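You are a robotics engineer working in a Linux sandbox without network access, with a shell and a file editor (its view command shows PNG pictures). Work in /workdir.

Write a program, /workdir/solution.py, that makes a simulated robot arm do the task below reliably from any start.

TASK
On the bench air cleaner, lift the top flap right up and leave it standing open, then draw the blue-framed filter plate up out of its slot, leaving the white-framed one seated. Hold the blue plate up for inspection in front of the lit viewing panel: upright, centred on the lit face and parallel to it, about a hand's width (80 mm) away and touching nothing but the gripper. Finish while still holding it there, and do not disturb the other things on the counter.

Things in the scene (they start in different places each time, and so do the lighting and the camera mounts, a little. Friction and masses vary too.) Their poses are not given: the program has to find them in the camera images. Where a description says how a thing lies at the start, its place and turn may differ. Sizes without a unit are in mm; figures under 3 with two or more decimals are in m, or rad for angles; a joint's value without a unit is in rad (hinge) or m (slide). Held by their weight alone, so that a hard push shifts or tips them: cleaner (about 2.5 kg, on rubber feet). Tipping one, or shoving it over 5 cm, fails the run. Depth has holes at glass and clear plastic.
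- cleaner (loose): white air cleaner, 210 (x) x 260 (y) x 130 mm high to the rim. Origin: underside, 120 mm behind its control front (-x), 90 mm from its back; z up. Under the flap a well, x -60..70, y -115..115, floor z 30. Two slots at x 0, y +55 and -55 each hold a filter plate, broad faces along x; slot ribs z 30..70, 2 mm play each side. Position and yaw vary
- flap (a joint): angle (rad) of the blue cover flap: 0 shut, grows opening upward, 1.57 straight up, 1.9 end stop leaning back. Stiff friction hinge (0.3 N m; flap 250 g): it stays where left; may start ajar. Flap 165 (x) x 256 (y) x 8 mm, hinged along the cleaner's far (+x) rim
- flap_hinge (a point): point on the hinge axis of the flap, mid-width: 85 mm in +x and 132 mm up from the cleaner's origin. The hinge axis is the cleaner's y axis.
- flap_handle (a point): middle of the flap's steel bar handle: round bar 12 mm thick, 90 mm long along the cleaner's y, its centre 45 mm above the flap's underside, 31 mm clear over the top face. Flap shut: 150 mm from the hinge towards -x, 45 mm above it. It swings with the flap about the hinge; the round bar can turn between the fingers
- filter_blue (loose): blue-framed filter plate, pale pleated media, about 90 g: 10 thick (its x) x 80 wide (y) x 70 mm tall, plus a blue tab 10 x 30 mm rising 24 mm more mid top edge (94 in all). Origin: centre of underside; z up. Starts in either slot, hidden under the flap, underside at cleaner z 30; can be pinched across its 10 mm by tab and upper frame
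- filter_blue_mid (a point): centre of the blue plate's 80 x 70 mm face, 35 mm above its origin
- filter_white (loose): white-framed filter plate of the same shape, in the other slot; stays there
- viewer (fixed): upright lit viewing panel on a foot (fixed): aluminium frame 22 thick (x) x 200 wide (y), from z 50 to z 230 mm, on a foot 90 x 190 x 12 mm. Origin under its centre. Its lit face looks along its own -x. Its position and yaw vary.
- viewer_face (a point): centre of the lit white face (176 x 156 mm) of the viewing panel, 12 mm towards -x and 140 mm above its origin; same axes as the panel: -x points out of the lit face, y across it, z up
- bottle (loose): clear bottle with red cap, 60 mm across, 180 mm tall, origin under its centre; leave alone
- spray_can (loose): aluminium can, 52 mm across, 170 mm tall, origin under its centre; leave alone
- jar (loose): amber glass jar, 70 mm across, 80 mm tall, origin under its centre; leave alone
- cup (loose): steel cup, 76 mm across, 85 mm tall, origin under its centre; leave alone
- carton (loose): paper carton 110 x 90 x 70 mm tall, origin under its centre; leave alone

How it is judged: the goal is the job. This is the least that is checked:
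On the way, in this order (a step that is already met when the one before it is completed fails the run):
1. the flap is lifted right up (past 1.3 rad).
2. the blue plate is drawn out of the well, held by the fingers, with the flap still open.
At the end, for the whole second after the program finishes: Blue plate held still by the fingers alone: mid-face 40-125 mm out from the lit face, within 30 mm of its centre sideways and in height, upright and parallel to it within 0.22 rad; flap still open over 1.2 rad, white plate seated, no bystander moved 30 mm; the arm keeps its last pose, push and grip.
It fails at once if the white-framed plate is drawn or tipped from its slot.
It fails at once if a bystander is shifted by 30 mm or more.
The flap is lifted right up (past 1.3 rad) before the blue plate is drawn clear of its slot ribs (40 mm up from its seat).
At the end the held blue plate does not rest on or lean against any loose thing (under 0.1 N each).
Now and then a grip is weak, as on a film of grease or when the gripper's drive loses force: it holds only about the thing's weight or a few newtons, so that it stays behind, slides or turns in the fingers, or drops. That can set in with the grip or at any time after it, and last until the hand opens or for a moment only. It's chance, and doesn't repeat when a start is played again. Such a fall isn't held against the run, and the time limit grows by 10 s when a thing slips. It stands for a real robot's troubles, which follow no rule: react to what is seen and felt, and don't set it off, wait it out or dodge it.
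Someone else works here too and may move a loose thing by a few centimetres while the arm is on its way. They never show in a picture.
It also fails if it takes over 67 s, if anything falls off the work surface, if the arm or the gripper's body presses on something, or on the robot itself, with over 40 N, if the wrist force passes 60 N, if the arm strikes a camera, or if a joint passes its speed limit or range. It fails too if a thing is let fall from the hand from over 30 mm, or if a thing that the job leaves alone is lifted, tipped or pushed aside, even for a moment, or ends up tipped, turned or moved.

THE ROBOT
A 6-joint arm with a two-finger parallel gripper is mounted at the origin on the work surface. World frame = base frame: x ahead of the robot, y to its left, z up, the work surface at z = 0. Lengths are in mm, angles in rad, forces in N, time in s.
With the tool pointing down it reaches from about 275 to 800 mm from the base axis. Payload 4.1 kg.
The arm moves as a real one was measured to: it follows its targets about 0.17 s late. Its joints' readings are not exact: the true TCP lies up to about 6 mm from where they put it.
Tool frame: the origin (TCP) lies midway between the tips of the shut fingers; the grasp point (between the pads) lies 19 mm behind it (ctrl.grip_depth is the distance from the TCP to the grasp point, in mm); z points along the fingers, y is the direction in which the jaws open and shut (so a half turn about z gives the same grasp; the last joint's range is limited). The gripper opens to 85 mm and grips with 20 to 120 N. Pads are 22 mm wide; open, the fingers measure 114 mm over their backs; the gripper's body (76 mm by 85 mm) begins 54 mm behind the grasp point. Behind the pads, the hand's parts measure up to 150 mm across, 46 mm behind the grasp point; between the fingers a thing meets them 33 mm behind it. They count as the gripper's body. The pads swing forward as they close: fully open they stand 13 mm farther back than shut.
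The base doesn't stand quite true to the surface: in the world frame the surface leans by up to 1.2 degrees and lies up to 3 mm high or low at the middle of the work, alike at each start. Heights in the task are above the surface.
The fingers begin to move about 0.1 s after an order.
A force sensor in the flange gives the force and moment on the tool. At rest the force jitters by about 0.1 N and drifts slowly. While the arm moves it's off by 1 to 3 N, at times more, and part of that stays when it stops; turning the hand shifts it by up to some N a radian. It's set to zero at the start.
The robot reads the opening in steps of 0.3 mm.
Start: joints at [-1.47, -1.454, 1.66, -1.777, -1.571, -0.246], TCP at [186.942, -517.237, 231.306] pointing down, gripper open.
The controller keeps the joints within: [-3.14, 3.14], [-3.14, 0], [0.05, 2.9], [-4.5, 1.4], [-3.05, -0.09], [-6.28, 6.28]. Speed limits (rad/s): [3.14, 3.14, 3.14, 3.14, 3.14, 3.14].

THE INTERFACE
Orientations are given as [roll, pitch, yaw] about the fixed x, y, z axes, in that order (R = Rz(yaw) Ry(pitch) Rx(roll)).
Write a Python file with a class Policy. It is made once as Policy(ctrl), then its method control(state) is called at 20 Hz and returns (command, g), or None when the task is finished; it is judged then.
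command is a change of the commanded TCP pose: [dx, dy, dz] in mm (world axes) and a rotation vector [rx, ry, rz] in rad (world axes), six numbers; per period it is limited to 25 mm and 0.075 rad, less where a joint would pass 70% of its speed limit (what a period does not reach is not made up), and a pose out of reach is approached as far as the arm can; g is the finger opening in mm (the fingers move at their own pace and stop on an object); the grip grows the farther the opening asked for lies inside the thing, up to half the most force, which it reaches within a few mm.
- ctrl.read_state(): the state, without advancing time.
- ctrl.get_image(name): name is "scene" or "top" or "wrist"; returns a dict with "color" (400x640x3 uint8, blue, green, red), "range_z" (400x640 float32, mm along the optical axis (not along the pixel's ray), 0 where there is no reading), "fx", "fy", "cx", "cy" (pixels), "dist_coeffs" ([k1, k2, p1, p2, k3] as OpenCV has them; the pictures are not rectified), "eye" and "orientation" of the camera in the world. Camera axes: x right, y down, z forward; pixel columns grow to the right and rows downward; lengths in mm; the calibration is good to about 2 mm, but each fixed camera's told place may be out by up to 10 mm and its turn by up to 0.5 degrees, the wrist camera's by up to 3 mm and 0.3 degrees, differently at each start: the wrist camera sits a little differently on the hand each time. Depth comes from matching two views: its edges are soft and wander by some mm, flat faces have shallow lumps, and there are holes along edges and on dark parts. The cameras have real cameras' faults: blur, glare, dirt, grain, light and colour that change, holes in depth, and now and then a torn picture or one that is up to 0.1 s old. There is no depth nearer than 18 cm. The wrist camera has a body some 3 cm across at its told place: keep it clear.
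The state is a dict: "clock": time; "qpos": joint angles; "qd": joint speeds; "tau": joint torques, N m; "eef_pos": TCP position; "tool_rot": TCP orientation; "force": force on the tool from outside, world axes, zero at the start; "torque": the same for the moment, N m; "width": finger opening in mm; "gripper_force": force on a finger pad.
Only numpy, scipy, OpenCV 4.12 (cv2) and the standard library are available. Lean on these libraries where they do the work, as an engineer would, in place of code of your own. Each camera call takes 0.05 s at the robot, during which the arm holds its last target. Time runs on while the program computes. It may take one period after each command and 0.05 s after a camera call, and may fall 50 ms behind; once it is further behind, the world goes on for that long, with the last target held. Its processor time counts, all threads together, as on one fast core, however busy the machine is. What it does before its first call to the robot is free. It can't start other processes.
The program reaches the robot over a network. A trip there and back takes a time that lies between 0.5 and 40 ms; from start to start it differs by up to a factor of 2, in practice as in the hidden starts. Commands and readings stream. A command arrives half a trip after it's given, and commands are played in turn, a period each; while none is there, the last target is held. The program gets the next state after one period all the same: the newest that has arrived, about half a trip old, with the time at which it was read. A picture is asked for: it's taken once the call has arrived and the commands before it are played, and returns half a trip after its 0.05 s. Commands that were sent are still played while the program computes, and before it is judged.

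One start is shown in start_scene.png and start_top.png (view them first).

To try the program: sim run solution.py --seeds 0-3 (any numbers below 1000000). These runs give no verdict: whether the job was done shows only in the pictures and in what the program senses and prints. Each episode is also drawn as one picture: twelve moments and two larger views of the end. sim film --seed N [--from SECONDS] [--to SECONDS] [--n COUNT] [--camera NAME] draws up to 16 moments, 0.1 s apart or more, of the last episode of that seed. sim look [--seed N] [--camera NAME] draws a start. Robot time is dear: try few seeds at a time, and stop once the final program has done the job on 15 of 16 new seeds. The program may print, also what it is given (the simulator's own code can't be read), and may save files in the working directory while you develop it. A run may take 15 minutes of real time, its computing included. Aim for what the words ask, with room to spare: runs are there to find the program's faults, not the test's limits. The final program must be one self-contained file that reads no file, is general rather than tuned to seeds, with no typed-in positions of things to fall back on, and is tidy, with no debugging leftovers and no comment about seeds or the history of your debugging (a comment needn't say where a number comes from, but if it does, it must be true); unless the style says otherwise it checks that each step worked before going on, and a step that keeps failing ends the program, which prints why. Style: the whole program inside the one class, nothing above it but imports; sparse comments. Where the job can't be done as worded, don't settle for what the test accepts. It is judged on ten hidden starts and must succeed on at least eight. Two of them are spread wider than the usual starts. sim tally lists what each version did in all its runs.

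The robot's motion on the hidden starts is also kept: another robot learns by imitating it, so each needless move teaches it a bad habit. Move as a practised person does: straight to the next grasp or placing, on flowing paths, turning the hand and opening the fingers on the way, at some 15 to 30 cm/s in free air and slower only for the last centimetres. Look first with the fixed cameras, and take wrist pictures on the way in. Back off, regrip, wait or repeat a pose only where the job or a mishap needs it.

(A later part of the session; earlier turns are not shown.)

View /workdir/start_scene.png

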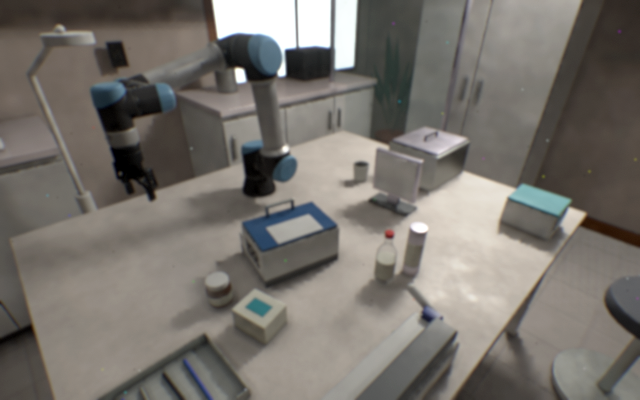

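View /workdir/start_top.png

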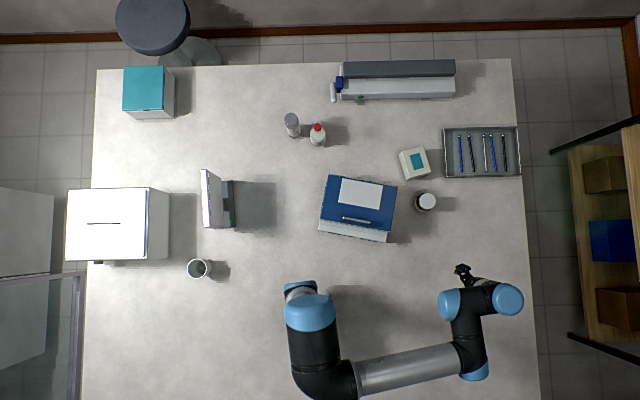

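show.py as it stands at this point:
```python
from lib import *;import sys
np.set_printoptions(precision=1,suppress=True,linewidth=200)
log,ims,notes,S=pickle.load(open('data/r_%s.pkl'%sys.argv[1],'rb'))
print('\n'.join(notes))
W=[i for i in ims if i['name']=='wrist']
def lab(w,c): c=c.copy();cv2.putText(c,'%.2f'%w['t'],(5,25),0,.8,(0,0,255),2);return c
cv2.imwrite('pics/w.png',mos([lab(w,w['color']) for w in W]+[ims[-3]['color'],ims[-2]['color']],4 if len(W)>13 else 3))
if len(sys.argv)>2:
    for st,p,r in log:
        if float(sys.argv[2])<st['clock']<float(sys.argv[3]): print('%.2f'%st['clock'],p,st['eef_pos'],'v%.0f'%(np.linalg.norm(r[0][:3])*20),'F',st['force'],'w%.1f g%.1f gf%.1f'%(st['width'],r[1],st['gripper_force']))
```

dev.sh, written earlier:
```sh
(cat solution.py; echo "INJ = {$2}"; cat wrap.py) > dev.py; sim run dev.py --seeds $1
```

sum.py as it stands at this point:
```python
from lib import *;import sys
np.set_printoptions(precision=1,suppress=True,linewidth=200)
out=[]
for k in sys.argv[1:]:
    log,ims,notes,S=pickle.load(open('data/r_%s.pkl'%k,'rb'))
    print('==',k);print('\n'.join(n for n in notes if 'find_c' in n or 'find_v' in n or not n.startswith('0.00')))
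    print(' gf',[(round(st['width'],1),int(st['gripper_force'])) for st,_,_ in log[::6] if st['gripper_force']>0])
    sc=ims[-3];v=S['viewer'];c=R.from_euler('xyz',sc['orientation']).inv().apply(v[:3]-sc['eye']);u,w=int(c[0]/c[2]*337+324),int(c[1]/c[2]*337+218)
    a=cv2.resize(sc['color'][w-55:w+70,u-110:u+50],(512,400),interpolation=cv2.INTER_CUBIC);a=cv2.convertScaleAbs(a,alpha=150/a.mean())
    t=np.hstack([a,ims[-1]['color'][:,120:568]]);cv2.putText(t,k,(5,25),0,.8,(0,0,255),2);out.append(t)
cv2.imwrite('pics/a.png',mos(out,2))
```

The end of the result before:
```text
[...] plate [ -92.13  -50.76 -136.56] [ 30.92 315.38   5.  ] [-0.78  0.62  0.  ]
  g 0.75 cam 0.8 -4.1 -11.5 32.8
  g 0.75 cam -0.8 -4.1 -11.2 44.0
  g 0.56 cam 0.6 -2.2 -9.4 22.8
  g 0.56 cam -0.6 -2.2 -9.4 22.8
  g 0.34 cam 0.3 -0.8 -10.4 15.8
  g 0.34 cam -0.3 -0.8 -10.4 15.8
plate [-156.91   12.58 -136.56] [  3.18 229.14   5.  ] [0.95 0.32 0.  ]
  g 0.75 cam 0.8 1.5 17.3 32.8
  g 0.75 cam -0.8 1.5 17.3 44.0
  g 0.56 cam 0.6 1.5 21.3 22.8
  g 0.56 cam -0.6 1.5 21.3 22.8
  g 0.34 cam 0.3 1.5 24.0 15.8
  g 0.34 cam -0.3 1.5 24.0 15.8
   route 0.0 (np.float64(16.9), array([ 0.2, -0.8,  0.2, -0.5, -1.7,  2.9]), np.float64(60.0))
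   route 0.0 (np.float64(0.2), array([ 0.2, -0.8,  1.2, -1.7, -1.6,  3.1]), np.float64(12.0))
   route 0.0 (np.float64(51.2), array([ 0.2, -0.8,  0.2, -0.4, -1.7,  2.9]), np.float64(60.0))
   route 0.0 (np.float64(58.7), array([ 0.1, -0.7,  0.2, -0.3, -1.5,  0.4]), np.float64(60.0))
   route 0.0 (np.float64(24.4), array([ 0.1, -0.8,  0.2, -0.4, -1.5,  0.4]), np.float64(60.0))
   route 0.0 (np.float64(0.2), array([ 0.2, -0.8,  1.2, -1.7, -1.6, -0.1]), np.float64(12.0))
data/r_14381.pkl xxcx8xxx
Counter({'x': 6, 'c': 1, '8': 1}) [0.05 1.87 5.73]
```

```bash
cd /workdir; mkdir -p old; cp data/r_* old/; sh dev.sh 10-25 | grep -v drawn
```

```text
seed 10: ran (13.18 s, 0.25 s of it while the program computed)
  peaks (forces smoothed over 0.04 s; joint_speed as a share of its limit): {'wrist_N': 18.34, 'joint_speed': 0.42}
  printed:
    The blue plate is held before the viewer
    id 14639 t 11.65 hold [-79.95, 0.28, 25.02] 
seed 11: ran (13.47 s, 0.2 s of it while the program computed)
  peaks (forces smoothed over 0.04 s; joint_speed as a share of its limit): {'wrist_N': 21.24, 'joint_speed': 0.47}
  printed:
    The blue plate is held before the viewer
    id 14652 t 11.8833 hold [-80.01, 0.3, 25.1] 
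seed 12: ran (13.54 s, 0.2 s of it while the program computed)
  peaks (forces smoothed over 0.04 s; joint_speed as a share of its limit): {'wrist_N': 16.28, 'joint_speed': 0.48}
  printed:
    The blue plate is held before the viewer
    id 14465 t 11.9667 hold [-80.39, 0.23, 25.04] 
seed 13: ran (13.3 s, 0.24 s of it while the program computed)
  peaks (forces smoothed over 0.04 s; joint_speed as a share of its limit): {'wrist_N': 18.95, 'joint_speed': 0.51}
  printed:
    The blue plate is held before the viewer
    id 14628 t 11.725 hold [-80.73, -0.15, 25.09] 
seed 14: ran (12.78 s, 0.25 s of it while the program computed)
  peaks (forces smoothed over 0.04 s; joint_speed as a share of its limit): {'wrist_N': 20.66, 'joint_speed': 0.53}
  printed:
    The blue plate is held before the viewer
    id 14524 t 11.2417 hold [-80.26, 0.11, 25.05] 
seed 15: ran (14.57 s, 0.28 s of it while the program computed)
  peaks (forces smoothed over 0.04 s; joint_speed as a share of its limit): {'wrist_N': 16.87, 'joint_speed': 0.36}
  printed:
    The grip is weak: taking the plate again
    The blue plate is held before the viewer
    id 14613 t 13.0 hold [-80.16, 0.16, 25.07] 
seed 16: ran (13.12 s, 0.23 s of it while the program computed)
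  peaks (forces smoothed over 0.04 s; joint_speed as a share of its limit): {'wrist_N': 20.07, 'joint_speed': 0.48}
  printed:
    The blue plate is held before the viewer
    id 14574 t 11.5583 hold [-80.12, 0.12, 25.01] 
seed 17: ran (13.44 s, 0.28 s of it while the program computed)
  peaks (forces smoothed over 0.04 s; joint_speed as a share of its limit): {'wrist_N': 19.48, 'joint_speed': 0.5}
  printed:
    The blue plate is held before the viewer
    id 14439 t 11.9083 hold [-80.23, 0.02, 25.06] 
seed 18: ran (13.25 s, 0.18 s of it while the program computed)
  peaks (forces smoothed over 0.04 s; joint_speed as a share of its limit): {'wrist_N': 20.81, 'joint_speed': 0.44}
  printed:
    The blue plate is held before the viewer
    id 14540 t 11.7167 hold [-80.24, 0.05, 25.01] 
seed 19: ran (14.97 s, 0.24 s of it while the program computed)
  peaks (forces smoothed over 0.04 s; joint_speed as a share of its limit): {'wrist_N': 20.1, 'joint_speed': 0.45}
  printed:
    The grip is weak: taking the plate again
    The blue plate is held before the viewer
    id 14517 t 13.4167 hold [-80.07, -0.02, 25.1] 
seed 20: ran (12.62 s, 0.22 s of it while the program computed)
  peaks (forces smoothed over 0.04 s; joint_speed as a share of its limit): {'wrist_N': 20.79, 'joint_speed': 0.53}
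  printed:
    The blue plate is held before the viewer
    id 14635 t 11.0667 hold [-80.34, 0.38, 25.07] 
seed 21: ran (12.83 s, 0.27 s of it while the program computed)
  peaks (forces smoothed over 0.04 s; joint_speed as a share of its limit): {'wrist_N': 18.02, 'joint_speed': 0.51}
  printed:
    The blue plate is held before the viewer
    id 14476 t 11.275 hold [-80.63, 0.65, 25.07] 
seed 22: ran (12.97 s, 0.23 s of it while the program computed)
  peaks (forces smoothed over 0.04 s; joint_speed as a share of its limit): {'wrist_N': 19.63, 'joint_speed': 0.52}
  printed:
    The blue plate is held before the viewer
    id 14331 t 11.425 hold [-80.32, 0.52, 25.04] 
seed 23: ran (12.92 s, 0.18 s of it while the program computed)
  peaks (forces smoothed over 0.04 s; joint_speed as a share of its limit): {'wrist_N': 19.55, 'joint_speed': 0.46}
  printed:
    The blue plate is held before the viewer
    id 14672 t 11.35 hold [-80.29, 0.29, 25.06] 
seed 24: ran (17.41 s, 0.23 s of it while the program computed)
  peaks (forces smoothed over 0.04 s; joint_speed as a share of its limit): {'wrist_N': 20.81, 'joint_speed': 0.51}
  printed:
    The grip is weak: taking the plate again
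    The blue plate is held before the viewer
    id 14461 t 15.875 hold [-79.99, 5.93, 27.47] 
seed 25: ran (13.39 s, 0.22 s of it while the program computed)
  peaks (forces smoothed over 0.04 s; joint_speed as a share of its limit): {'wrist_N': 20.55, 'joint_speed': 0.44}
  printed:
    The blue plate is held before the viewer
    id 14587 t 11.8 hold [-80.06, -0.02, 25.08] 
16 run
```

```bash
cd /workdir; sed -i "s/if 'find_c' in n or 'find_v' in n or not n.startswith('0.00')/if ('fit_' in n and not n.startswith('0.00')) or 'find_c' in n or 'loose' in n/" sum.py; python3 sum.py 14639 14652 14465 14628 14524 14613 14574 14439 | grep -v held; cp pics/a.png pics/b.png; python3 sum.py 14540 14517 14635 14476 14331 14672 14461 14587 | awk '/== 14461/{f=1} /== 14587/{f=0} f||!/held/'; python3 show.py 14613 7.7 10.2 | grep gf
```

View /workdir/pics/b.png

View /workdir/pics/a.png

```text
== 14639
0.00 find_cleaner [583.5, -76.38, -1.34, -0.18, 0.07] 133ms
2.37 fit_flap [585.83, -75.74, 3.47, -0.17, 0.04] 27ms
2.37 fit_flap [585.91, -76.26, 3.32, -0.17, 0.04] 21ms
2.72 fit_flap [585.78, -77.29, 3.4, -0.17, 0.04] 19ms
2.94 fit_flap [586.17, -77.44, 3.5, -0.17, 0.04] 30ms
5.92 fit_seated_plate [576.42, -129.98, 31.39, -0.17] 20ms
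6.95 fit_seated_plate [576.62, -130.03, 31.43, -0.17] 12ms
7.53 fit_seated_plate [577.08, -129.97, 32.15, -0.17] 12ms
10.32 fit_viewer None 8ms
10.60 fit_viewer [518.56, 277.3, 145.8, 2.23] 4ms
11.53 fit_viewer [518.58, 277.28, 145.8, 2.24] 7ms
 gf [(10.9, 24), (10.9, 23), (10.9, 24), (10.9, 23), (10.9, 22), (10.9, 23), (10.9, 23), (9.4, 58), (9.4, 58), (9.4, 58), (9.4, 58), (9.4, 58), (9.4, 58), (9.4, 58), (9.4, 58), (9.4, 58), (9.4, 58)]
== 14652
0.00 find_cleaner [474.33, -14.87, 4.89, -0.23, 0.07] 125ms
2.35 fit_flap [485.28, -11.77, 4.12, -0.24, 0.08] 32ms
2.35 fit_flap [484.99, -11.97, 4.27, -0.23, 0.08] 20ms
2.73 fit_flap [484.96, -12.43, 4.35, -0.23, 0.08] 24ms
2.98 fit_flap [485.79, -12.29, 4.64, -0.24, 0.08] 24ms
6.03 fit_seated_plate [474.75, -66.15, 35.09, -0.24] 12ms
7.07 fit_seated_plate [473.54, -64.51, 34.45, -0.22] 8ms
7.61 fit_seated_plate [473.59, -64.96, 34.51, -0.25] 12ms
10.40 fit_viewer None 4ms
10.80 fit_viewer [572.9, 258.52, 141.9, 2.1] 8ms
11.74 fit_viewer [572.85, 258.6, 141.9, 2.1] 4ms
 gf [(10.9, 23), (10.9, 23), (10.9, 23), (10.9, 23), (10.9, 22), (10.9, 22), (10.9, 22), (9.4, 58), (9.4, 58), (9.4, 58), (9.4, 58), (9.4, 58), (9.4, 58), (9.4, 58), (9.4, 58), (9.4, 58)]
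== 14465
0.00 find_cleaner [601.48, 20.41, 2.92, -0.17, 0.08] 132ms
2.69 fit_flap [602.24, 13.03, 7.76, -0.16, 0.07] 32ms
2.69 fit_flap [602.1, 12.51, 7.75, -0.17, 0.07] 16ms
3.07 fit_flap [602.56, 11.23, 7.86, -0.17, 0.07] 24ms
3.31 fit_flap [602.23, 13.06, 8.09, -0.16, 0.07] 28ms
6.29 fit_seated_plate [594.58, -40.09, 36.09, -0.18] 12ms
7.33 fit_seated_plate [594.47, -40.1, 36.05, -0.17] 12ms
7.92 fit_seated_plate [594.98, -40.52, 36.51, -0.16] 12ms
10.61 fit_viewer [564.61, 313.23, 138.36, 1.8] 4ms
10.94 fit_viewer [564.43, 314.0, 138.36, 1.8] 8ms
11.83 fit_viewer [564.33, 314.44, 138.36, 1.8] 4ms
 gf [(10.9, 22), (10.9, 22), (10.9, 22), (10.9, 22), (10.9, 21), (10.9, 21), (10.9, 22), (9.4, 58), (9.4, 58), (9.4, 58), (9.4, 58), (9.4, 58), (9.4, 58), (9.4, 58), (9.4, 58), (9.4, 58)]
== 14628
0.00 find_cleaner [539.86, 7.66, 2.86, -0.12, 0.13] 149ms
2.53 fit_flap [528.65, -0.02, 6.88, -0.12, 0.12] 23ms
2.53 fit_flap [529.02, -0.33, 7.21, -0.12, 0.12] 21ms
2.90 fit_flap [529.38, -0.56, 7.36, -0.12, 0.12] 21ms
3.13 fit_flap [529.33, 0.34, 7.73, -0.12, 0.12] 20ms
6.07 fit_seated_plate [532.86, 56.39, 37.27, -0.07] 16ms
7.10 fit_seated_plate [533.92, 56.53, 37.29, -0.1] 12ms
7.69 fit_seated_plate [532.95, 56.51, 37.2, -0.12] 12ms
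10.22 fit_viewer [422.48, 350.92, 143.14, 1.76] 8ms
10.71 fit_viewer [421.87, 352.27, 143.14, 1.76] 3ms
11.59 fit_viewer [421.81, 352.8, 143.14, 1.76] 4ms
 gf [(10.9, 22), (10.9, 22), (10.9, 22), (10.9, 22), (10.9, 21), (10.9, 21), (10.9, 22), (23.7, 0), (9.0, 57), (9.0, 57), (9.0, 57), (9.0, 57), (9.0, 57), (9.0, 57), (9.0, 57), (9.0, 57), (9.0, 57)]
== 14524
0.00 find_cleaner [463.53, -200.8, -0.21, 0.18, 0.03] 160ms
1.62 fit_flap [464.87, -210.64, 6.71, 0.18, 0.01] 32ms
1.62 fit_flap [464.82, -210.91, 6.97, 0.18, 0.01] 24ms
1.97 fit_flap [464.43, -211.14, 7.47, 0.18, 0.0] 22ms
2.19 fit_flap [465.07, -210.04, 7.2, 0.17, 0.0] 24ms
5.27 fit_seated_plate [455.11, -155.07, 36.06, 0.18] 12ms
6.29 fit_seated_plate [454.32, -154.51, 36.45, 0.17] 14ms
6.87 fit_seated_plate [454.55, -154.62, 36.45, 0.17] 12ms
9.94 fit_viewer [446.72, 292.17, 146.74, 1.85] 3ms
10.22 fit_viewer [446.58, 292.68, 146.74, 1.85] 4ms
11.11 fit_viewer [446.41, 293.25, 146.74, 1.85] 4ms
 gf [(10.9, 20), (10.9, 22), (10.9, 22), (10.9, 22), (10.9, 22), (10.9, 21), (10.9, 21), (10.9, 21), (9.4, 59), (9.4, 58), (9.4, 58), (9.4, 58), (9.4, 58), (9.4, 58), (9.4, 58), (9.4, 58), (9.4, 58), (9.4, 58), (9.4, 58)]
== 14613
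0.00 find_cleaner [456.83, -164.91, 13.21, -0.23, 0.13] 167ms
1.87 fit_flap [461.28, -172.78, 7.57, -0.22, 0.12] 24ms
1.87 fit_flap [461.08, -172.82, 7.72, -0.22, 0.12] 25ms
2.23 fit_flap [461.16, -173.22, 7.69, -0.22, 0.12] 22ms
2.47 fit_flap [461.65, -173.27, 7.55, -0.23, 0.12] 28ms
5.45 fit_seated_plate [451.12, -225.55, 35.72, -0.22] 16ms
6.48 fit_seated_plate [450.8, -226.18, 35.89, -0.23] 12ms
7.02 fit_seated_plate [451.61, -225.54, 36.28, -0.23] 12ms
11.65 fit_viewer None 8ms
11.98 fit_viewer [546.64, 360.05, 152.17, 2.19] 4ms
12.87 fit_viewer [546.4, 360.37, 152.17, 2.19] 4ms
 gf [(10.9, 23), (10.9, 22), (10.9, 22), (10.9, 22), (10.9, 21), (10.9, 21), (10.9, 22), (9.4, 43), (9.4, 59), (9.4, 58), (9.4, 58), (9.4, 58), (9.4, 58), (9.4, 58), (9.4, 58), (9.4, 58), (9.4, 58), (9.4, 58), (9.4, 58), (9.4, 58)]
== 14574
0.00 find_cleaner [610.56, -20.72, 8.8, -0.08, 0.1] 152ms
2.56 fit_flap [619.11, -11.43, 7.8, -0.07, 0.1] 28ms
2.56 fit_flap [619.25, -11.41, 8.17, -0.08, 0.1] 39ms
2.93 fit_flap [619.42, -12.03, 8.34, -0.07, 0.1] 35ms
3.22 fit_flap [619.89, -10.88, 8.39, -0.08, 0.1] 32ms
6.10 fit_seated_plate [614.98, -64.87, 37.47, -0.09] 12ms
7.13 fit_seated_plate [615.17, -64.63, 37.77, -0.09] 8ms
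7.72 fit_seated_plate [615.47, -64.5, 37.16, -0.08] 8ms
10.20 fit_viewer [493.1, 249.92, 142.26, 2.28] 5ms
10.53 fit_viewer [492.89, 250.17, 142.26, 2.28] 8ms
11.42 fit_viewer [492.72, 250.37, 142.26, 2.28] 8ms
 gf [(10.9, 19), (10.9, 22), (10.9, 22), (10.9, 22), (10.9, 21), (10.9, 21), (10.9, 21), (9.0, 60), (9.0, 58), (9.0, 58), (9.0, 58), (9.0, 59), (9.0, 59), (9.0, 59), (9.0, 59), (9.0, 59)]
== 14439
0.00 find_cleaner [478.43, -124.89, -1.39, -0.06, 0.09] 171ms
1.99 fit_flap [488.28, -137.65, 7.12, -0.07, 0.09] 32ms
1.99 fit_flap [487.64, -138.11, 7.36, -0.07, 0.09] 28ms
2.34 fit_flap [486.8, -138.36, 7.79, -0.07, 0.09] 24ms
2.58 fit_flap [488.4, -137.18, 7.51, -0.08, 0.09] 36ms
5.50 fit_seated_plate [486.01, -191.92, 37.55, -0.06] 16ms
6.53 fit_seated_plate [485.71, -191.51, 37.33, -0.08] 8ms
7.05 fit_seated_plate [486.62, -192.05, 37.0, -0.09] 16ms
10.63 fit_viewer [540.54, 396.94, 142.09, 1.43] 8ms
10.91 fit_viewer [540.59, 397.32, 142.09, 1.43] 4ms
11.78 fit_viewer [540.64, 397.61, 142.09, 1.42] 4ms
 gf [(10.9, 21), (10.9, 22), (10.9, 22), (10.9, 22), (10.9, 22), (10.9, 21), (10.9, 22), (9.0, 59), (9.0, 58), (9.0, 58), (9.0, 58), (9.0, 58), (9.0, 58), (9.0, 58), (9.0, 58), (9.0, 58), (9.0, 58), (9.0, 58), (9.0, 58)]
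== 14540
0.00 find_cleaner [561.15, -24.15, -1.81, -0.21, 0.11] 125ms
2.39 fit_flap [559.46, -27.55, 8.66, -0.22, 0.11] 32ms
2.39 fit_flap [558.99, -27.65, 8.79, -0.21, 0.11] 28ms
2.74 fit_flap [560.5, -28.51, 9.02, -0.22, 0.11] 28ms
3.02 fit_flap [560.01, -27.26, 9.6, -0.21, 0.1] 32ms
5.89 fit_seated_plate [571.22, 26.67, 38.35, -0.18] 14ms
6.92 fit_seated_plate [569.91, 27.16, 38.83, -0.19] 7ms
7.51 fit_seated_plate [570.92, 27.26, 38.35, -0.21] 12ms
9.93 fit_viewer None 4ms
10.61 fit_viewer [625.97, 291.71, 141.0, 1.42] 8ms
11.59 fit_viewer [626.04, 292.15, 141.0, 1.41] 4ms
 gf [(10.9, 22), (10.9, 21), (10.9, 22), (10.9, 22), (10.9, 21), (10.9, 20), (10.9, 21), (9.0, 58), (9.0, 58), (9.0, 58), (9.0, 58), (9.0, 58), (9.0, 58), (9.0, 58), (9.0, 58), (9.0, 58), (9.0, 58)]
== 14517
0.00 find_cleaner [604.07, 51.72, -2.78, -0.21, 0.07] 156ms
2.82 fit_flap [599.78, 40.43, 4.97, -0.23, 0.06] 28ms
2.82 fit_flap [599.7, 39.89, 5.15, -0.23, 0.06] 24ms
3.17 fit_flap [599.41, 39.3, 5.36, -0.23, 0.06] 24ms
3.40 fit_flap [598.84, 40.1, 5.87, -0.22, 0.06] 44ms
6.38 fit_seated_plate [587.38, -12.22, 34.43, -0.23] 16ms
7.42 fit_seated_plate [587.7, -11.89, 34.24, -0.23] 12ms
7.95 fit_seated_plate [588.03, -12.7, 34.5, -0.23] 12ms
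12.13 fit_viewer [451.55, 424.34, 144.8, 1.95] 8ms
12.41 fit_viewer [451.6, 424.21, 144.8, 1.95] 8ms
13.29 fit_viewer [451.5, 424.48, 144.8, 1.95] 4ms
 gf [(10.9, 23), (10.9, 23), (10.9, 23), (10.9, 23), (10.9, 22), (10.9, 22), (10.9, 22), (9.4, 59), (10.0, 14), (9.4, 59), (9.4, 58), (9.4, 58), (9.4, 58), (9.4, 58), (9.4, 58), (9.4, 58), (9.4, 58), (9.4, 58), (9.4, 58)]
== 14635
0.00 find_cleaner [510.3, -192.24, 14.83, 0.01, 0.03] 166ms
1.74 fit_flap [513.04, -185.75, 6.77, 0.01, 0.04] 27ms
1.74 fit_flap [512.75, -185.37, 6.9, 0.01, 0.03] 24ms
2.16 fit_flap [511.22, -186.59, 6.88, 0.02, 0.04] 28ms
2.39 fit_flap [512.34, -185.6, 7.01, 0.01, 0.03] 28ms
5.38 fit_seated_plate [512.35, -129.24, 35.48, 0.01] 12ms
6.41 fit_seated_plate [512.46, -129.08, 35.47, 0.02] 16ms
6.98 fit_seated_plate [512.67, -129.42, 35.73, 0.01] 16ms
9.72 fit_viewer [438.12, 269.09, 146.99, 2.11] 4ms
10.00 fit_viewer [437.75, 269.71, 146.99, 2.12] 8ms
10.93 fit_viewer [437.51, 270.09, 146.99, 2.12] 4ms
 gf [(10.9, 22), (10.9, 22), (10.9, 22), (10.9, 22), (10.9, 21), (10.9, 21), (10.9, 22), (9.4, 58), (9.4, 58), (9.4, 58), (9.4, 58), (9.4, 58), (9.4, 58), (9.4, 58), (9.4, 58), (9.4, 58)]
== 14476
0.00 find_cleaner [579.79, -138.87, 9.43, -0.21, 0.08] 156ms
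2.19 fit_flap [570.18, -150.26, 4.64, -0.21, 0.1] 37ms
2.19 fit_flap [569.82, -150.4, 4.78, -0.2, 0.1] 28ms
2.56 fit_flap [568.9, -150.99, 4.98, -0.2, 0.1] 28ms
2.79 fit_flap [569.75, -150.4, 5.11, -0.21, 0.1] 32ms
5.72 fit_seated_plate [580.86, -94.84, 34.92, -0.13] 12ms
6.76 fit_seated_plate [580.32, -94.91, 33.95, -0.21] 8ms
7.34 fit_seated_plate [581.38, -94.42, 34.59, -0.2] 12ms
9.97 fit_viewer [603.18, 275.28, 153.66, 2.01] 4ms
10.26 fit_viewer [602.63, 276.46, 153.66, 2.02] 4ms
11.14 fit_viewer [602.54, 276.64, 153.66, 2.03] 4ms
 gf [(10.9, 23), (10.9, 22), (10.9, 23), (10.9, 23), (10.9, 22), (10.9, 22), (10.9, 22), (9.4, 58), (9.4, 58), (9.4, 58), (9.4, 58), (9.4, 58), (9.4, 58), (9.4, 58), (9.4, 58), (9.4, 58)]
== 14331
0.00 find_cleaner [521.35, -124.77, -3.21, 0.07, 0.03] 126ms
2.01 fit_flap [521.66, -121.69, 3.22, 0.08, 0.01] 48ms
2.01 fit_flap [521.78, -121.66, 3.39, 0.07, 0.01] 31ms
2.37 fit_flap [522.22, -122.14, 3.75, 0.08, 0.0] 24ms
2.60 fit_flap [522.11, -122.19, 4.0, 0.07, 0.0] 24ms
5.63 fit_seated_plate [518.08, -66.15, 33.16, 0.09] 15ms
6.67 fit_seated_plate [517.38, -65.59, 32.72, 0.07] 12ms
7.19 fit_seated_plate [518.12, -66.01, 33.2, 0.08] 12ms
10.07 fit_viewer [477.45, 357.96, 142.09, 2.1] 4ms
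10.41 fit_viewer [477.11, 358.52, 142.09, 2.11] 4ms
11.29 fit_viewer [477.1, 358.54, 142.09, 2.11] 4ms
 gf [(10.9, 23), (10.9, 23), (10.9, 23), (10.9, 23), (10.9, 22), (10.9, 22), (10.9, 23), (9.4, 60), (9.4, 58), (9.4, 58), (9.4, 58), (9.4, 58), (9.4, 58), (9.4, 58), (9.4, 58), (9.4, 58), (9.4, 58)]
== 14672
0.00 find_cleaner [530.54, -36.87, 5.97, -0.2, 0.07] 123ms
2.32 fit_flap [529.94, -29.82, 7.24, -0.2, 0.05] 29ms
2.32 fit_flap [529.7, -29.86, 7.22, -0.19, 0.05] 28ms
2.68 fit_flap [530.11, -30.43, 7.46, -0.19, 0.05] 20ms
2.97 fit_flap [529.17, -29.52, 7.79, -0.19, 0.05] 30ms
5.95 fit_seated_plate [540.66, 26.28, 37.42, -0.21] 8ms
6.98 fit_seated_plate [540.42, 26.55, 36.66, -0.18] 12ms
7.57 fit_seated_plate [541.17, 26.02, 37.08, -0.19] 15ms
9.50 fit_viewer None 0ms
10.18 fit_viewer [552.07, 237.33, 146.67, 1.74] 12ms
11.22 fit_viewer [551.97, 237.91, 146.67, 1.74] 8ms
 gf [(10.9, 22), (10.9, 22), (10.9, 22), (10.9, 22), (10.9, 21), (10.9, 21), (10.9, 22), (9.4, 58), (9.4, 58), (9.4, 58), (9.4, 58), (9.4, 58), (9.4, 58), (9.4, 58), (9.4, 58)]
== 14461
0.00 find_cleaner [443.68, -185.09, -3.45, 0.01, 0.06] 165ms
1.64 fit_flap [453.52, -201.1, 3.1, 0.0, 0.06] 32ms
1.64 fit_flap [453.49, -201.4, 3.46, 0.0, 0.05] 25ms
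1.99 fit_flap [452.67, -202.13, 3.45, 0.01, 0.06] 24ms
2.22 fit_flap [453.39, -201.55, 3.27, 0.0, 0.06] 24ms
5.19 fit_seated_plate [453.74, -256.2, 31.93, -0.0] 15ms
6.22 fit_seated_plate [454.36, -255.63, 31.24, 0.01] 12ms
6.74 fit_seated_plate [454.18, -256.35, 32.22, -0.02] 12ms
11.18 fit_viewer None 4ms
11.18 fit_held_plate [-0.0, -0.0, 60.0, 3.14, 0.0, -1.57] 23ms
11.46 fit_viewer [579.1, 207.57, 135.21, 1.93] 5ms
11.46 fit_held_plate [-14.98, 0.0, 63.46, -3.02, 0.0, -1.57] 19ms
12.54 fit_viewer [578.92, 208.05, 135.21, 1.94] 4ms
12.54 fit_held_plate [-0.0, -0.0, 60.0, 3.14, 0.0, -1.57] 20ms
13.07 fit_viewer [578.96, 207.93, 135.21, 1.94] 3ms
13.07 fit_held_plate [-13.48, 0.0, 61.46, -3.02, 0.0, -1.57] 20ms
13.61 fit_viewer [578.91, 208.07, 135.21, 1.94] 4ms
13.61 fit_held_plate [-0.0, -0.0, 60.0, 3.14, 0.0, -1.57] 25ms
14.14 fit_viewer [578.97, 207.92, 135.21, 1.94] 4ms
14.14 fit_held_plate [-13.48, 0.0, 61.46, -3.02, 0.0, -1.57] 20ms
14.68 fit_viewer [578.92, 208.06, 135.21, 1.94] 4ms
14.68 fit_held_plate [-0.0, -0.0, 60.0, 3.14, 0.0, -1.57] 24ms
15.21 fit_viewer [578.96, 207.95, 135.21, 1.94] 1ms
15.21 fit_held_plate [-13.48, 0.0, 61.46, -3.02, 0.0, -1.57] 30ms
15.74 fit_viewer [578.95, 207.97, 135.21, 1.94] 6ms
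15.74 fit_held_plate [-13.48, 0.0, 61.46, -3.02, 0.0, -1.57] 24ms
 gf [(10.9, 22), (10.9, 23), (10.9, 23), (10.9, 24), (10.9, 22), (10.9, 22), (10.9, 22), (9.4, 59), (10.0, 14), (9.4, 59), (9.4, 58), (9.4, 58), (9.4, 58), (9.4, 58), (9.4, 58), (9.4, 58), (9.4, 58), (9.4, 58), (9.4, 58), (9.4, 58), (9.4, 58), (9.4, 58), (9.4, 58), (9.4, 58), (9.4, 58), (9.4, 58), (9.4, 58), (9.4, 58), (9.4, 58), (9.4, 58)]
== 14587
0.00 find_cleaner [497.26, -293.88, -11.18, -0.07, 0.17] 127ms
1.52 fit_flap [509.23, -292.78, 6.2, -0.07, 0.13] 35ms
1.52 fit_flap [508.93, -293.32, 6.35, -0.07, 0.13] 35ms
1.90 fit_flap [507.62, -294.05, 6.47, -0.06, 0.13] 20ms
2.15 fit_flap [508.62, -293.33, 6.51, -0.07, 0.13] 22ms
5.14 fit_seated_plate [513.38, -237.56, 34.52, -0.06] 8ms
6.18 fit_seated_plate [513.07, -238.43, 34.98, -0.06] 11ms
6.72 fit_seated_plate [513.06, -237.19, 35.12, -0.07] 16ms
10.42 fit_viewer [418.93, 392.73, 136.61, 1.89] 4ms
10.77 fit_viewer [418.9, 392.83, 136.61, 1.88] 4ms
11.66 fit_viewer [418.71, 393.41, 136.61, 1.88] 0ms
 gf [(10.9, 23), (10.9, 22), (10.9, 22), (10.9, 23), (10.9, 21), (10.9, 21), (10.9, 22), (9.4, 58), (9.7, 37), (9.7, 37), (9.7, 37), (9.7, 37), (9.7, 37), (9.7, 37), (9.7, 37), (9.7, 37), (9.7, 37), (9.7, 37), (9.7, 37)]
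7.75 [ 451.1 -225.5   95.9] [ 451.2 -225.6  108. ] v0 F [ 0.6 -0.6  0.6] w32.1 g0.0 gf0.0
7.80 [ 451.1 -225.5   95.9] [ 451.1 -225.6  104.3] v0 F [ 0.4 -0.7  1.3] w32.1 g0.0 gf0.0
7.85 [ 451.1 -225.5   95.9] [ 451.1 -225.5  101.1] v0 F [ 1.8 -2.3  1.5] w32.1 g0.0 gf0.0
7.90 [ 451.1 -225.5   95.9] [ 451.1 -225.5   99. ] v0 F [ 0.9 -1.1  0.8] w30.6 g0.0 gf0.0
7.95 [ 451.1 -225.5   95.9] [ 451.1 -225.5   97.6] v0 F [ 0.3 -1.3  0.3] w23.7 g0.0 gf0.0
8.00 [ 451.1 -225.5   95.9] [ 451.1 -225.5   96.8] v0 F [ 0.2 -0.3  0.6] w16.2 g0.0 gf0.0
8.05 [ 451.1 -225.5   95.9] [ 451.1 -225.5   96.4] v0 F [-1.5  0.7 11.7] w9.4 g0.0 gf58.9
8.10 [ 451.1 -225.5   97.8] [ 451.1 -225.6   96.4] v37 F [-3.   1.5  9. ] w9.4 g0.0 gf59.3
8.15 [ 451.1 -225.5  101.5] [ 451.1 -225.6   96.3] v75 F [-3.7  2.  10.1] w9.4 g0.0 gf59.4
8.20 [ 451.1 -225.5  107.1] [ 451.1 -225.6   96.4] v112 F [-2.9  1.4  7.4] w9.4 g0.0 gf59.2
8.25 [ 451.1 -225.5  113.5] [ 451.  -225.5   96.6] v127 F [ 0.1 -0.9 -0.5] w9.4 g0.0 gf58.3
8.30 [ 451.1 -225.5  119.9] [ 451.  -225.4   98. ] v128 F [ 0.2 -0.6 -0.8] w9.4 g0.0 gf43.6
8.35 [ 451.1 -225.5  119.9] [ 451.  -225.4  100.7] v0 F [-0.2 -0.3 -0.9] w10.0 g32.0 gf8.8
8.40 [ 451.1 -225.5  119.9] [ 451.  -225.5  104.8] v0 F [ 0.1 -1.2 -0.8] w10.0 g32.0 gf6.0
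8.45 [ 451.1 -225.5  118. ] [ 451.1 -225.5  109.7] v38 F [-0.4 -1.2  0.4] w10.0 g32.0 gf4.9
8.50 [ 451.1 -225.5  114.3] [ 451.2 -225.6  113.8] v75 F [ 0.9 -0.8  1.6] w11.2 g32.0 gf0.0
8.55 [ 451.1 -225.5  110.5] [ 451.3 -225.7  116.4] v75 F [ 0.5 -1.3  1.7] w18.4 g32.0 gf0.0
8.60 [ 451.1 -225.5  106.8] [ 451.3 -225.7  117.5] v75 F [ 0.6 -0.1  1.4] w25.6 g32.0 gf0.0
8.65 [ 451.1 -225.5  103. ] [ 451.3 -225.7  116.9] v75 F [ 0.4 -0.5  1.3] w31.5 g32.0 gf0.0
8.70 [ 451.1 -225.5   99.3] [ 451.3 -225.7  115. ] v75 F [ 0.  -0.7  0.6] w32.1 g32.0 gf0.0
8.75 [ 451.1 -225.5   96.5] [ 451.2 -225.6  112.3] v55 F [ 0.7 -1.1  1. ] w32.1 g32.0 gf0.0
8.80 [ 451.1 -225.5   95.9] [ 451.2 -225.6  109.1] v12 F [ 1.3 -1.2  1.3] w32.1 g32.0 gf0.0
8.85 [ 451.1 -225.5   95.9] [ 451.2 -225.6  105.7] v0 F [ 0.6 -0.8  0.9] w32.1 g0.0 gf0.0
8.90 [ 451.1 -225.5   95.9] [ 451.1 -225.6  102.4] v0 F [ 0.4 -0.7  0.5] w32.1 g0.0 gf0.0
8.95 [ 451.1 -225.5   95.9] [ 451.1 -225.5   99.9] v0 F [ 0.4 -0.8 -0.1] w32.1 g0.0 gf0.0
9.00 [ 451.1 -225.5   95.9] [ 451.1 -225.5   98.2] v0 F [ 1.1 -1.1  1.1] w30.6 g0.0 gf0.0
9.05 [ 451.1 -225.5   95.9] [ 451.1 -225.5   97.1] v0 F [ 0.5 -0.9  1.3] w23.7 g0.0 gf0.0
9.10 [ 451.1 -225.5   95.9] [ 451.1 -225.5   96.6] v0 F [ 0.8 -0.7  1.4] w16.2 g0.0 gf0.0
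9.15 [ 451.1 -225.5   95.9] [ 451.1 -225.5   96.3] v0 F [-0.7  1.2 13.3] w9.4 g0.0 gf59.0
9.20 [ 451.1 -225.5   97.8] [ 451.2 -225.6   96.3] v37 F [-1.7  1.1  8.9] w9.4 g0.0 gf59.5
9.25 [ 451.1 -225.5  101.5] [ 451.2 -225.6   96.3] v75 F [-2.5  1.4  9.8] w9.4 g0.0 gf59.6
9.30 [ 451.1 -225.5  107.1] [ 451.2 -225.6   96.3] v112 F [-1.2  0.2  6.5] w9.4 g0.0 gf59.5
9.35 [ 451.1 -225.5  113.5] [ 451.1 -225.5   96.6] v127 F [ 1.  -0.9 -0.4] w9.4 g0.0 gf58.4
9.40 [ 451.1 -225.5  119.9] [ 451.  -225.4   97.9] v128 F [ 0.2 -1.1 -0.5] w9.4 g0.0 gf58.4
9.45 [ 451.1 -225.5  126.3] [ 451.  -225.4  100.7] v128 F [-0.2 -0.9 -0.8] w9.4 g0.0 gf58.4
9.50 [ 451.1 -225.5  132.6] [ 451.  -225.5  104.8] v128 F [ 1.  -0.6 -0.5] w9.4 g0.0 gf58.4
9.55 [ 451.1 -225.5  140.9] [ 451.1 -225.5  109.8] v165 F [ 0.7 -1.  -1.8] w9.4 g0.0 gf58.4
9.60 [ 451.1 -225.5  151. ] [ 451.1 -225.6  115.5] v202 F [-0.  -1.2 -1.6] w9.4 g0.0 gf58.4
9.65 [ 451.1 -225.5  163. ] [ 451.2 -225.6  121.5] v240 F [-0.5 -0.3 -0.7] w9.4 g0.0 gf58.4
9.70 [ 451.1 -225.5  176. ] [ 451.2 -225.6  128.1] v260 F [ 0.5 -1.  -1.8] w9.4 g0.0 gf58.4
9.75 [ 451.1 -225.5  189. ] [ 451.2 -225.6  135.9] v260 F [ 0.3 -1.9 -1.2] w9.4 g0.0 gf58.4
9.80 [ 451.1 -225.5  201.6] [ 451.2 -225.6  145. ] v252 F [ 1.7 -1.2 -1.4] w9.4 g0.0 gf58.4
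9.85 [ 451.3 -224.9  212.2] [ 451.3 -225.7  155.5] v213 F [ 1.8 -0.3 -0.6] w9.4 g0.0 gf58.4
9.90 [ 452.  -222.4  220.8] [ 451.4 -225.8  167. ] v180 F [ 1.5 -1.1 -1.1] w9.4 g0.0 gf58.4
9.95 [ 453.2 -217.7  228.1] [ 451.5 -225.9  179. ] v175 F [ 1.2 -0.6  0.7] w9.4 g0.0 gf58.4
10.00 [ 455.1 -210.8  234.2] [ 451.7 -225.8  190.9] v188 F [ 1.6  0.  -0.1] w9.4 g0.0 gf58.4
10.05 [ 457.6 -201.2  239.2] [ 451.9 -224.9  201.8] v222 F [ 1.4 -1.2  0.7] w9.4 g0.0 gf58.4
10.10 [ 460.8 -189.2  242.8] [ 452.5 -222.8  211.5] v258 F [ 0.  -2.4  1.4] w9.4 g0.0 gf58.4
10.15 [ 464.1 -176.8  244.7] [ 453.4 -219.1  219.9] v260 F [-0.6 -3.1  0.6] w9.4 g0.0 gf58.4
```

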